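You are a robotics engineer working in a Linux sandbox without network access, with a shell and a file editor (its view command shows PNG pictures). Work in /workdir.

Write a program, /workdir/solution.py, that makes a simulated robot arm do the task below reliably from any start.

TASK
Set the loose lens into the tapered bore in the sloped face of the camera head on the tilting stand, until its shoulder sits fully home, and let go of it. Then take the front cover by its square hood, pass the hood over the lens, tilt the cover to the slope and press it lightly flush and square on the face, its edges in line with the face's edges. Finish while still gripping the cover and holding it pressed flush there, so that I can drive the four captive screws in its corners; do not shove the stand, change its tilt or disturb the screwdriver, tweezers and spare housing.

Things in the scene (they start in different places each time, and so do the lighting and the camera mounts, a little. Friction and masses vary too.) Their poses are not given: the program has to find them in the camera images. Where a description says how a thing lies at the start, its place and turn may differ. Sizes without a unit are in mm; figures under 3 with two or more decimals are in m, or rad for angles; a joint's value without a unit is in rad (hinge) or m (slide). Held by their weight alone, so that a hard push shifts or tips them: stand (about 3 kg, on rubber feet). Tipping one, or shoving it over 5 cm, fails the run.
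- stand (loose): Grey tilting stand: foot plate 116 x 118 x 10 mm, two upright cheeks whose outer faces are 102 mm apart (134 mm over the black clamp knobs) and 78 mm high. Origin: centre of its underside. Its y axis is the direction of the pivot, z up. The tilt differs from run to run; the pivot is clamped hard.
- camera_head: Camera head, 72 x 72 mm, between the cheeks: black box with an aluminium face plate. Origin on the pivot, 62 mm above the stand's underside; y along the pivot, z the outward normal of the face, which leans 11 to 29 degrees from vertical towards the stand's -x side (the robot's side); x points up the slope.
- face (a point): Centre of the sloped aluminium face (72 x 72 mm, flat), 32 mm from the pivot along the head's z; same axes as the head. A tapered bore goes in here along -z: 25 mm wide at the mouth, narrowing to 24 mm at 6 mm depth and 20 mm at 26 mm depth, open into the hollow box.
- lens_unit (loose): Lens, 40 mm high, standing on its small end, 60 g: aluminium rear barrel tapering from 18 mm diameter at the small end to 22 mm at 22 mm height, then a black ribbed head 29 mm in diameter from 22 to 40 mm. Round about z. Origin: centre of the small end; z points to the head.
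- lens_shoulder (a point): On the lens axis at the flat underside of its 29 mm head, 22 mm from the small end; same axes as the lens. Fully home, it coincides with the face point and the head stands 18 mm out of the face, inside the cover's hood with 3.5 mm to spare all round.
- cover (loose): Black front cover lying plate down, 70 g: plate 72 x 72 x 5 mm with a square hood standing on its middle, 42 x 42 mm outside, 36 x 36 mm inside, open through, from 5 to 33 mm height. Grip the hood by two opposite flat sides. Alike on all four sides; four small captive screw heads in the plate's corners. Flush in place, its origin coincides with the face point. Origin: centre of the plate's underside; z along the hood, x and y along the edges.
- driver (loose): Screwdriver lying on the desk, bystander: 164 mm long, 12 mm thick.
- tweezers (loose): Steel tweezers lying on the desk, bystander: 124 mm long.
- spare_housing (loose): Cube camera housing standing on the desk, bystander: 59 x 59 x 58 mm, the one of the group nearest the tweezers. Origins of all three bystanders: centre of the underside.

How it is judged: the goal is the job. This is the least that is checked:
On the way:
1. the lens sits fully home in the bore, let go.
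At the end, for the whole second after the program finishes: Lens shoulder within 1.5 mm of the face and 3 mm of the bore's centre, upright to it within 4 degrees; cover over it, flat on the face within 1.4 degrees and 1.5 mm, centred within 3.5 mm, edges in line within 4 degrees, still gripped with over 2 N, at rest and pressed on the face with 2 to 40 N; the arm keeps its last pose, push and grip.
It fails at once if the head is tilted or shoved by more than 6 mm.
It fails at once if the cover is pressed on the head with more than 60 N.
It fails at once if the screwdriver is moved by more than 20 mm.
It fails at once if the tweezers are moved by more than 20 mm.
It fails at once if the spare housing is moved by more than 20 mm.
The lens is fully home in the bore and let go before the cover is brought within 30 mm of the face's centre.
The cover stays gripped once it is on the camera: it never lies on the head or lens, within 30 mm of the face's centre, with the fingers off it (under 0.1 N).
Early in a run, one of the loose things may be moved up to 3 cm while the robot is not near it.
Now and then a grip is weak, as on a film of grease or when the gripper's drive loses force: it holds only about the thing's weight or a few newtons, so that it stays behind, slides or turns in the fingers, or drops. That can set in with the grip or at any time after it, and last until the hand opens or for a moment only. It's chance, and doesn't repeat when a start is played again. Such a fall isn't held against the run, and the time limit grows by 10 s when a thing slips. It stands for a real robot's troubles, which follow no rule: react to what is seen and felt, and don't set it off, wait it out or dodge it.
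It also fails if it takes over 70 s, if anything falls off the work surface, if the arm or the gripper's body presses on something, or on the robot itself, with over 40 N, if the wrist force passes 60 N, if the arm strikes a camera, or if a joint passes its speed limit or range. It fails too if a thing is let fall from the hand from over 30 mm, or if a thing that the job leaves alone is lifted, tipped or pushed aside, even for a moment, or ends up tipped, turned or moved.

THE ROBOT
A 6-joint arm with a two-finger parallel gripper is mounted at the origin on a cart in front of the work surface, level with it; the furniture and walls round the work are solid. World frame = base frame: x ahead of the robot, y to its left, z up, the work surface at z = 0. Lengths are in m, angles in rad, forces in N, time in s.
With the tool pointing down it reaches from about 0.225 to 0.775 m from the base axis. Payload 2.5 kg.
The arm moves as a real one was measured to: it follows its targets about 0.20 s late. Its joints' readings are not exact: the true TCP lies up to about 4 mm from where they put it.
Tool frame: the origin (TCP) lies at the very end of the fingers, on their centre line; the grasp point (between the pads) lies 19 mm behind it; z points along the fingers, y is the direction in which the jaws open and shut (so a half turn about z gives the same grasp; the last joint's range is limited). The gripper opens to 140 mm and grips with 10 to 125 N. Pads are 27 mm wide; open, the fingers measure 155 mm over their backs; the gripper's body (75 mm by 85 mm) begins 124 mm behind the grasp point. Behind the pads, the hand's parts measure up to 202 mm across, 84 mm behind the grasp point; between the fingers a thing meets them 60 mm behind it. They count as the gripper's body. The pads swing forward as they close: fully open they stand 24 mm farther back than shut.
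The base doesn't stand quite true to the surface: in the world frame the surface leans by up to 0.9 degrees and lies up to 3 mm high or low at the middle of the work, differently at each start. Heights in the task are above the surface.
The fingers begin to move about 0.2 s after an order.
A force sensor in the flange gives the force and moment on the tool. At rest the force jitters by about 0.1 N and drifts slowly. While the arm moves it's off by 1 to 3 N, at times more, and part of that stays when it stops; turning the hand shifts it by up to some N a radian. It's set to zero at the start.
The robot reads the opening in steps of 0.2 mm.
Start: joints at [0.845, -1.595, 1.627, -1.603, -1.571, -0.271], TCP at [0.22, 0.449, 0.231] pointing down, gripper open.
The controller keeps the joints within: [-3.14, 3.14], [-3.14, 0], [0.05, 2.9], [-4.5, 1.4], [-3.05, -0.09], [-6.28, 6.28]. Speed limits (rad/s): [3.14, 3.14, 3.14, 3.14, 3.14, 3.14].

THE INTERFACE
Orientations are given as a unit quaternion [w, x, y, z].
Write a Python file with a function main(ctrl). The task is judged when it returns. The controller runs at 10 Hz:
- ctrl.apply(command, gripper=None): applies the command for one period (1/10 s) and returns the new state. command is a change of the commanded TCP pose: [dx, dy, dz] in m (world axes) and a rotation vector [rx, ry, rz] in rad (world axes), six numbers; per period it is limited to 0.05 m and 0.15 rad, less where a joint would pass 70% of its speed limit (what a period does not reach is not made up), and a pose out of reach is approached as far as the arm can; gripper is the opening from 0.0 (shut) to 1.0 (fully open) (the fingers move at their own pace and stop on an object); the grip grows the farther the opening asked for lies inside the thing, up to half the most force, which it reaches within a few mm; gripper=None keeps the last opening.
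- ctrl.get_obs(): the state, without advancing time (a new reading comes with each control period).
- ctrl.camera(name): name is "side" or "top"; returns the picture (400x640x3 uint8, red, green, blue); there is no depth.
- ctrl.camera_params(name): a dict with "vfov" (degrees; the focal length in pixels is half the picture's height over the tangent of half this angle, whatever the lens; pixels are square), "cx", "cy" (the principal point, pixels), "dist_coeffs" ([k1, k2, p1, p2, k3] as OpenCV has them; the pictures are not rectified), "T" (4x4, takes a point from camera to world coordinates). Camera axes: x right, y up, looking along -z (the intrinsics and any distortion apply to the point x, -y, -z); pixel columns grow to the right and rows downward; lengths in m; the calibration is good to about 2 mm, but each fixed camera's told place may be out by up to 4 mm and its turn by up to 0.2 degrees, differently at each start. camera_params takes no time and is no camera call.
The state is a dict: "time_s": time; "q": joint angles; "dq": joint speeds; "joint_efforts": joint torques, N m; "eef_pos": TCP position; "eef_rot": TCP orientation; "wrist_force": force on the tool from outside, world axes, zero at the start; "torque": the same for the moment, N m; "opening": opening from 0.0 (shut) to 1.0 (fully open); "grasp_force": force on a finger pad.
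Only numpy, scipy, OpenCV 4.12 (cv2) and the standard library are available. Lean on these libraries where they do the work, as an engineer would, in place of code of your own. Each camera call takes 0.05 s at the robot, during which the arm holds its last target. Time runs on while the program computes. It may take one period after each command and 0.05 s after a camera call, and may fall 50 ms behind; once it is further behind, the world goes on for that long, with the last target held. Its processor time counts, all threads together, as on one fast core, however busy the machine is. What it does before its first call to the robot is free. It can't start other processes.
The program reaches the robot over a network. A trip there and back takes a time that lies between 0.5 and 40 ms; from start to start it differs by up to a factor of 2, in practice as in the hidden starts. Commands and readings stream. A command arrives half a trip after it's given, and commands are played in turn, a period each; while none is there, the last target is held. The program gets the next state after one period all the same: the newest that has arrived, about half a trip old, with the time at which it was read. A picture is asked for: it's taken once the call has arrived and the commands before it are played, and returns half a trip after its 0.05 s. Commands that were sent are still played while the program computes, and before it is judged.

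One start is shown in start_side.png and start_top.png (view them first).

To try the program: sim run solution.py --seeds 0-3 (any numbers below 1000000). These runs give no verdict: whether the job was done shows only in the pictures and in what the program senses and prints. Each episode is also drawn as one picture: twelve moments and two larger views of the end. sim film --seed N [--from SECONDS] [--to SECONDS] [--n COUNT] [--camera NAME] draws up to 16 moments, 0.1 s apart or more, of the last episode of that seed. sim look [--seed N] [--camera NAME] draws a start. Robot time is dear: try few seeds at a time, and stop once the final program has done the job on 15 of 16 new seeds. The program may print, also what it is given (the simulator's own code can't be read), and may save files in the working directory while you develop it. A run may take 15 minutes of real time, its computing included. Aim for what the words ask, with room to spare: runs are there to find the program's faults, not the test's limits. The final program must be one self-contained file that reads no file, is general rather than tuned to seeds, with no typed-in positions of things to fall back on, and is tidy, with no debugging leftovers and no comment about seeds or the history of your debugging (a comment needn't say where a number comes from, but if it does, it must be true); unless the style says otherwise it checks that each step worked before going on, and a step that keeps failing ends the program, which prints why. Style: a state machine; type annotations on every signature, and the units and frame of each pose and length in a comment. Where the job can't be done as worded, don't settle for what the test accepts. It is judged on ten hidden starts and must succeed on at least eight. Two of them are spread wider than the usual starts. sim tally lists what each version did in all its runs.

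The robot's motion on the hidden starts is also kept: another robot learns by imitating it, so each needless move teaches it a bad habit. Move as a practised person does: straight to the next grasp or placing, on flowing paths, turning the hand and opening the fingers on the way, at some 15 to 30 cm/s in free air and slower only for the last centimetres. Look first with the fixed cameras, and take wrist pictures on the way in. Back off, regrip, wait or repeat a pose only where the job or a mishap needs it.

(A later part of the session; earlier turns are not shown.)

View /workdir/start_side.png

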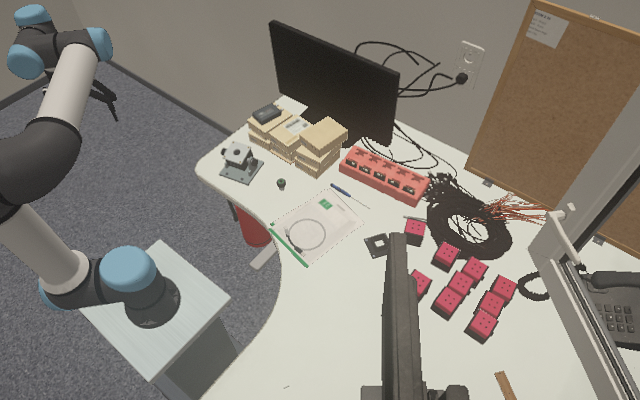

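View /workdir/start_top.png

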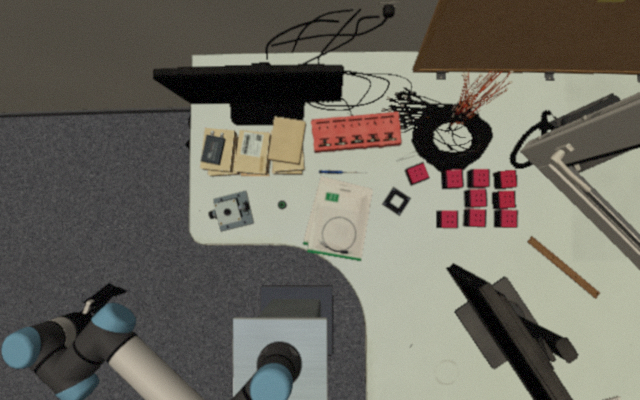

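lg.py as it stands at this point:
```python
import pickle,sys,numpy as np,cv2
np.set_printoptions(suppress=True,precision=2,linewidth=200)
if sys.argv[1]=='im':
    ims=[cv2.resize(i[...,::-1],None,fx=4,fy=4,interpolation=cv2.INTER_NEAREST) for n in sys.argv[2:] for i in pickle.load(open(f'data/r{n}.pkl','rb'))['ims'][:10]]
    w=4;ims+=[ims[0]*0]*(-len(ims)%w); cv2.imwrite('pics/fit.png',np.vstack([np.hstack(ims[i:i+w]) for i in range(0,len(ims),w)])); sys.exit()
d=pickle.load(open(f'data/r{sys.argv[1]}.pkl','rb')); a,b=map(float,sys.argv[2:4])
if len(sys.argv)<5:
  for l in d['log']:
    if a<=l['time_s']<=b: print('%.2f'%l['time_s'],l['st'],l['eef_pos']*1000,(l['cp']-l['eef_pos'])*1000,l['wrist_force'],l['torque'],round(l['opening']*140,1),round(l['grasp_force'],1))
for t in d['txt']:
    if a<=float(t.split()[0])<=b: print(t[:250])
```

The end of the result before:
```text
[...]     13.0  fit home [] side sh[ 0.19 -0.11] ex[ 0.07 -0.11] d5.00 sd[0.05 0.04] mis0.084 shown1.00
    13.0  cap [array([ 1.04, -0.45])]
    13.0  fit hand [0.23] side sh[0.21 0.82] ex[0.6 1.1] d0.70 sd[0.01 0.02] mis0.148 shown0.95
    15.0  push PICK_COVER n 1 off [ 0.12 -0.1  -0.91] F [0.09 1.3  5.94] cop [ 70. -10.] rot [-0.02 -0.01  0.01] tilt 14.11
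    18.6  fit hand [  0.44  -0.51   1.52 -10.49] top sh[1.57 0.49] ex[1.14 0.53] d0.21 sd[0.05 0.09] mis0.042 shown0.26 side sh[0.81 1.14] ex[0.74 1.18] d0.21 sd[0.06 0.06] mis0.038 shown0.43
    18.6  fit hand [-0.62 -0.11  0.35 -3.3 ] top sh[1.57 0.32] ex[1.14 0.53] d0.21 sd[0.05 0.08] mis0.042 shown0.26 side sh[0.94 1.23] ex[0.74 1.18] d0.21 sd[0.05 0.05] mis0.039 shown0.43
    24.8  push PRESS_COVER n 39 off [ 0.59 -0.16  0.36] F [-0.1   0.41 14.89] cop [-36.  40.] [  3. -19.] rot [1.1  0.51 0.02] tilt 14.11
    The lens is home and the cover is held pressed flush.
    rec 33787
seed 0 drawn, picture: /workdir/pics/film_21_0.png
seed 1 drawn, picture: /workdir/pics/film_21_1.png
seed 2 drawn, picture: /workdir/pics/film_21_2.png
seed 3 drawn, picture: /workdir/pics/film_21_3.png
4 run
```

```bash
cd /workdir; ls -t data | head -5; python3 lg.py 17118 26 33 t;python3 lg.py 17118 26.3 29|head -28; python3 lg.py 51877 0 15 t;  python3 lg.py 51877 14.2 15; python3 - <<'E'
import pickle,numpy as np,cv2,glob
d=pickle.load(open(glob.glob('data/r5187*')[0],'rb')); fr=d['frames']; print([(f[0],f[1]['time_s']) for f in fr])
r=[np.hstack([f[2][130:250,200:380,::-1] for f in fr if f[0]==c]) for c in('top','side')]
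r[1]=np.pad(r[1],((0,0),(0,r[0].shape[1]-r[1].shape[1]),(0,0)))
cv2.imwrite('pics/ex.png',cv2.resize(np.vstack(r),None,fx=1.8,fy=1.8))
E
```

View /workdir/pics/ex.png

View /workdir/pics/film_21_2.png

```text
r17118.pkl
r25268.pkl
r33787.pkl
ex3.pkl
ex2.pkl
26.7   bear [ 0.39 -0.15  0.55] [-1.82  0.12 10.15] [32. 22.] [-0.03 -0.06  0.01]
26.8   bear [ 0.5  -0.14  0.59] [-1.26 -0.28  8.66] [31. 38.] [-0.02 -0.08  0.01]
26.9   bear [ 0.51 -0.18  0.62] [-0.61 -0.43  7.24] [32. 31.] [ 0.02 -0.16  0.01]
27.0   bear [ 0.44 -0.18  0.47] [-0.82 -0.03  8.  ] [31. 13.] [ 0.14 -0.27  0.01]
27.1   bear [ 0.49 -0.19  0.35] [-1.59  0.43 10.31] [25.  6.] [ 0.29 -0.44  0.01]
27.2   bear [ 0.48 -0.22  0.21] [-2.62  0.71 12.06] [30.  6.] [ 0.41 -0.6   0.01]
27.3   bear [ 0.55 -0.24  0.13] [-2.4   0.86 12.42] [28. -5.] [ 0.49 -0.78  0.02]
27.4   bear [ 0.54 -0.21  0.  ] [-2.5   1.08 12.68] [ 30. -12.] [ 0.54 -0.94  0.02]
27.5   bear [ 0.52 -0.22 -0.07] [-2.52  1.13 13.23] [ 28. -12.] [ 0.55 -1.1   0.02]
27.6   bear [ 0.49 -0.28 -0.12] [-2.59  1.47 16.16] [ -7. -11.] [ 0.53 -1.27  0.02]
27.7   bear [ 0.44 -0.26 -0.15] [-2.58  1.56 18.67] [-29. -10.] [ 0.47 -1.42  0.02]
27.8   bear [ 0.41 -0.21 -0.13] [-2.63  1.42 19.86] [-34.  -6.] [ 0.41 -1.5   0.03]
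27.9   bear [ 0.41 -0.2  -0.13] [-2.32  1.25 18.53] [-30.  -5.] [ 0.35 -1.47  0.03]
28.0   bear [ 0.36 -0.19 -0.18] [-2.19  0.93 17.5 ] [-19.  -2.] [ 0.3  -1.35  0.03]
28.1   bear [ 0.44 -0.22 -0.16] [-2.14  0.48 16.17] [3. 2.] [ 0.26 -1.21  0.02]
28.2   bear [ 0.44 -0.18 -0.16] [-2.23  0.53 15.3 ] [20. -2.] [ 0.24 -1.08  0.02]
28.3   bear [ 0.47 -0.18 -0.13] [-1.85 -0.14 14.95] [19. 12.] [ 0.23 -1.01  0.03]
28.4   bear [ 0.48 -0.19 -0.09] [-1.08 -0.21 13.84] [22. 10.] [ 0.22 -1.03  0.03]
28.5   bear [ 0.47 -0.18 -0.1 ] [-0.45 -0.72 13.12] [21. 16.] [ 0.24 -1.1   0.03]
28.6   bear [ 0.41 -0.22 -0.16] [-0.23 -0.24 13.41] [10.  5.] [ 0.28 -1.19  0.02]
28.7   bear [ 0.37 -0.21 -0.15] [-0.32  0.02 15.26] [-11.   4.] [ 0.33 -1.3   0.02]
28.8   bear [ 0.38 -0.22 -0.12] [-0.23  0.36 15.89] [-25.  -2.] [ 0.37 -1.37  0.03]
28.9   bear [ 0.37 -0.22 -0.13] [-0.15  0.31 15.55] [-25.  -2.] [ 0.4  -1.37  0.03]
29.0   bear [ 0.34 -0.19 -0.17] [-0.61  0.46 15.37] [-14.  -4.] [ 0.41 -1.3   0.02]
29.1   bear [ 0.36 -0.2  -0.18] [-0.92  0.75 14.89] [ 3. -9.] [ 0.41 -1.2   0.03]
29.2   bear [ 0.42 -0.17 -0.15] [-1.46  0.66 15.07] [21. -7.] [ 0.4  -1.11  0.03]
29.3   bear [ 0.46 -0.18 -0.11] [-1.35  0.46 14.92] [19. -2.] [ 0.39 -1.05  0.03]
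29.4   bear [ 0.41 -0.18 -0.15] [-0.96  0.5  14.34] [24. -8.] [ 0.37 -1.07  0.03]
29.5   bear [ 0.39 -0.22 -0.17] [-0.33  0.22 13.93] [16. -3.] [ 0.35 -1.14  0.02]
29.6   bear [ 0.39 -0.2  -0.17] [-0.3  -0.02 14.92] [-0.  1.] [ 0.32 -1.24  0.03]
29.7   bear [ 0.37 -0.23 -0.16] [ 0.1   0.03 16.03] [-24.   1.] [ 0.29 -1.34  0.03]
29.8   bear [ 0.33 -0.22 -0.14] [ 0.09 -0.01 15.95] [-27.   2.] [ 0.27 -1.4   0.02]
29.9   bear [ 0.33 -0.19 -0.14] [ 0.08 -0.24 15.92] [-26.   8.] [ 0.27 -1.37  0.03]
30.0   bear [ 0.34 -0.18 -0.16] [-0.77  0.17 15.28] [-1.  2.] [ 0.28 -1.28  0.03]
30.1   bear [ 0.36 -0.16 -0.18] [-1.24  0.22 15.32] [19.  0.] [ 0.3  -1.16  0.03]
30.2   bear [ 0.37 -0.15 -0.2 ] [-1.51  0.41 15.48] [25. -3.] [ 0.32 -1.08  0.02]
30.3   bear [ 0.42 -0.19 -0.14] [-0.95  0.34 14.97] [26. -4.] [ 0.32 -1.1   0.03]
30.4   bear [ 0.44 -0.21 -0.13] [-0.41  0.16 14.75] [12. -4.] [ 0.31 -1.18  0.03]
30.5   bear [ 0.42 -0.24 -0.13] [-0.16  0.07 15.91] [-11.   0.] [ 0.3  -1.29  0.02]
30.6   bear [ 0.34 -0.2  -0.15] [ 0.25  0.09 16.94] [-30.   0.] [ 0.28 -1.38  0.03]
30.7   bear [ 0.32 -0.23 -0.15] [ 0.75  0.21 16.37] [-39.  -3.] [ 0.27 -1.41  0.02]
30.8   bear [ 0.28 -0.17 -0.19] [-0.1   0.21 16.12] [-21.   1.] [ 0.27 -1.34  0.03]
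30.9   bear [ 0.34 -0.19 -0.18] [-0.59  0.01 16.03] [-0.  6.] [ 0.27 -1.22  0.03]
31.0   bear [ 0.4  -0.17 -0.19] [-1.51  0.23 16.3 ] [23.  2.] [ 0.26 -1.09  0.03]
31.1   bear [ 0.37 -0.16 -0.18] [-1.78  0.21 16.43] [26.  2.] [ 0.26 -1.01  0.03]
31.2   bear [ 0.43 -0.22 -0.15] [-0.83  0.2  15.81] [22. -1.] [ 0.27 -1.03  0.02]
31.3   bear [ 0.41 -0.21 -0.16] [-0.31 -0.05 14.95] [18. -1.] [ 0.27 -1.11  0.03]
31.4   bear [ 0.39 -0.21 -0.16] [ 0.13 -0.24 15.64] [-1.  5.] [ 0.27 -1.22  0.02]
31.5   bear [ 0.33 -0.19 -0.17] [ 0.32 -0.26 16.58] [-18.   6.] [ 0.28 -1.32  0.03]
31.6   bear [ 0.32 -0.19 -0.17] [ 0.49  0.03 16.05] [-24.   0.] [ 0.27 -1.39  0.03]
31.7   bear [ 0.29 -0.18 -0.16] [ 0.5  -0.26 15.28] [-17.   5.] [ 0.29 -1.37  0.03]
31.8   bear [ 0.29 -0.16 -0.18] [ 0.05  0.05 15.21] [-5.  0.] [ 0.3  -1.3   0.02]
31.9   bear [ 0.3  -0.15 -0.17] [-0.02  0.17 14.17] [10. -3.] [ 0.32 -1.21  0.03]
31.9  push PRESS_COVER n 53 off [ 0.3  -0.15 -0.17] F [-0.02  0.17 14.17] cop [31. 38.] [10. -3.] rot [ 0.32 -1.21  0.03] tilt 15.49
31.9 things ('stand', array([510.05, 150.96,  -0.  ]), array([21.29, 16.27, -0.1 ,  0.8 ])) ('lens', array([ 445.91, -482.28,    0.  ]), array([], dtype=float64)) ('cover', array([501.12,  -1.94,   0.  ]), array([79.75]))
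26.32 PRESS_COVER [505.08 144.95 102.27] [ 0.47  0.19 -1.48] [1.54 3.81 0.63] [-0.18  0.53 -0.02] 39.8 62.8
26.42 PRESS_COVER [505.29 145.04 101.44] [ 0.41  0.16 -1.23] [1.01 3.63 0.51] [-0.18  0.53 -0.02] 39.8 62.8
26.52 PRESS_COVER [505.45 145.14 100.77] [ 0.4   0.12 -1.13] [1.39 3.83 0.62] [-0.18  0.52 -0.02] 39.8 62.8
26.62 PRESS_COVER [505.69 145.18 100.25] [ 0.31  0.14 -1.19] [-0.71  2.95  4.88] [-0.14  0.73  0.03] 39.8 63.3
26.72 PRESS_COVER [506.15 145.21 100.17] [-0.35  0.03 -0.32] [-3.17  2.37 10.07] [-0.09  0.9   0.07] 39.8 63.9
26.82 PRESS_COVER [506.23 145.25 100.24] [-0.43 -0.02 -0.59] [-2.16  2.34  8.79] [-0.07  0.76  0.06] 39.8 63.7
26.92 PRESS_COVER [506.24 145.22 100.27] [-0.39  0.01 -0.89] [-1.17  2.57  7.6 ] [-0.13  0.53  0.  ] 39.8 63.5
27.02 PRESS_COVER [506.22 145.21 100.11] [-0.31  0.03 -1.  ] [-1.68  2.79  8.27] [-0.12  0.59  0.01] 39.8 63.5
27.12 PRESS_COVER [506.3  145.22 100.01] [-0.35  0.02 -1.09] [-3.12  2.72 10.3 ] [-0.1   0.86  0.06] 39.8 63.8
27.22 PRESS_COVER [506.34 145.21  99.87] [-0.4   0.03 -1.06] [-4.58  2.44 11.7 ] [-0.09  1.11  0.09] 39.8 64.0
27.32 PRESS_COVER [506.42 145.22  99.82] [-0.5   0.02 -1.12] [-4.53  2.63 12.12] [-0.13  1.02  0.07] 39.8 64.1
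27.42 PRESS_COVER [506.44 145.26  99.68] [-0.55 -0.   -1.09] [-4.76  2.77 12.34] [-0.14  1.    0.08] 39.8 64.1
27.52 PRESS_COVER [506.44 145.25  99.62] [-0.58  0.02 -1.15] [-4.93  2.75 12.86] [-0.12  1.01  0.07] 39.8 64.2
27.62 PRESS_COVER [506.45 145.19  99.56] [-0.63  0.09 -1.19] [-5.84  2.75 15.67] [-0.21  1.48  0.1 ] 39.8 64.4
27.72 PRESS_COVER [506.4  145.19  99.51] [-0.63  0.1  -1.12] [-6.48  2.59 18.09] [-0.33  1.85  0.09] 39.8 64.5
27.82 PRESS_COVER [506.36 145.23  99.52] [-0.62  0.08 -1.14] [-6.77  2.32 19.23] [-0.35  1.99  0.08] 39.8 64.8
27.92 PRESS_COVER [506.35 145.24  99.52] [-0.64  0.08 -1.15] [-6.1   2.41 18.02] [-0.32  1.77  0.08] 39.8 64.8
28.02 PRESS_COVER [506.31 145.23  99.47] [-0.64  0.1  -1.1 ] [-5.62  2.26 17.06] [-0.28  1.52  0.06] 39.8 64.9
28.12 PRESS_COVER [506.39 145.23  99.51] [-0.75  0.11 -1.12] [-5.08  1.98 15.8 ] [-0.23  1.14  0.02] 39.8 64.4
28.22 PRESS_COVER [506.37 145.26  99.5 ] [-0.78  0.06 -1.07] [-4.97  2.09 14.93] [-0.19  0.93  0.01] 39.8 64.4
28.32 PRESS_COVER [506.39 145.27  99.54] [-0.84  0.05 -1.13] [-4.29  1.63 14.7 ] [-0.18  0.82 -0.  ] 39.8 64.3
28.42 PRESS_COVER [506.4  145.26  99.58] [-0.87  0.04 -1.2 ] [-3.3   1.95 13.83] [-0.14  0.54 -0.02] 39.8 64.3
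28.52 PRESS_COVER [506.39 145.27  99.57] [-0.88  0.02 -1.23] [-2.37  1.76 13.3 ] [-0.16  0.32 -0.04] 39.8 64.1
28.62 PRESS_COVER [506.36 145.22  99.49] [-0.84  0.06 -1.22] [-2.42  2.26 13.64] [-0.15  0.38 -0.04] 39.8 64.1
28.72 PRESS_COVER [506.32 145.22  99.49] [-0.8   0.07 -1.22] [-3.06  2.29 15.4 ] [-0.19  0.71 -0.01] 39.8 64.3
28.82 PRESS_COVER [506.33 145.21  99.52] [-0.81  0.08 -1.22] [-3.25  2.57 16.04] [-0.23  0.89  0.  ] 39.8 64.4
28.92 PRESS_COVER [506.32 145.2   99.51] [-0.79  0.09 -1.22] [-3.08  2.59 15.73] [-0.23  0.85  0.01] 39.8 64.4
26.7   bear [ 0.39 -0.15  0.55] [-1.82  0.12 10.15] [32. 22.] [-0.03 -0.06  0.01]
Traceback (most recent call last):
  File "/workdir/lg.py", line 6, in <module>
    d=pickle.load(open(f'data/r{sys.argv[1]}.pkl','rb')); a,b=map(float,sys.argv[2:4])
                  ~~~~^^^^^^^^^^^^^^^^^^^^^^^^^^^^^^^^^
FileNotFoundError: [Errno 2] No such file or directory: 'data/r51877.pkl'
Traceback (most recent call last):
  File "/workdir/lg.py", line 6, in <module>
    d=pickle.load(open(f'data/r{sys.argv[1]}.pkl','rb')); a,b=map(float,sys.argv[2:4])
                  ~~~~^^^^^^^^^^^^^^^^^^^^^^^^^^^^^^^^^
FileNotFoundError: [Errno 2] No such file or directory: 'data/r51877.pkl'
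Traceback (most recent call last):
  File "<stdin>", line 2, in <module>
IndexError: list index out of range
```

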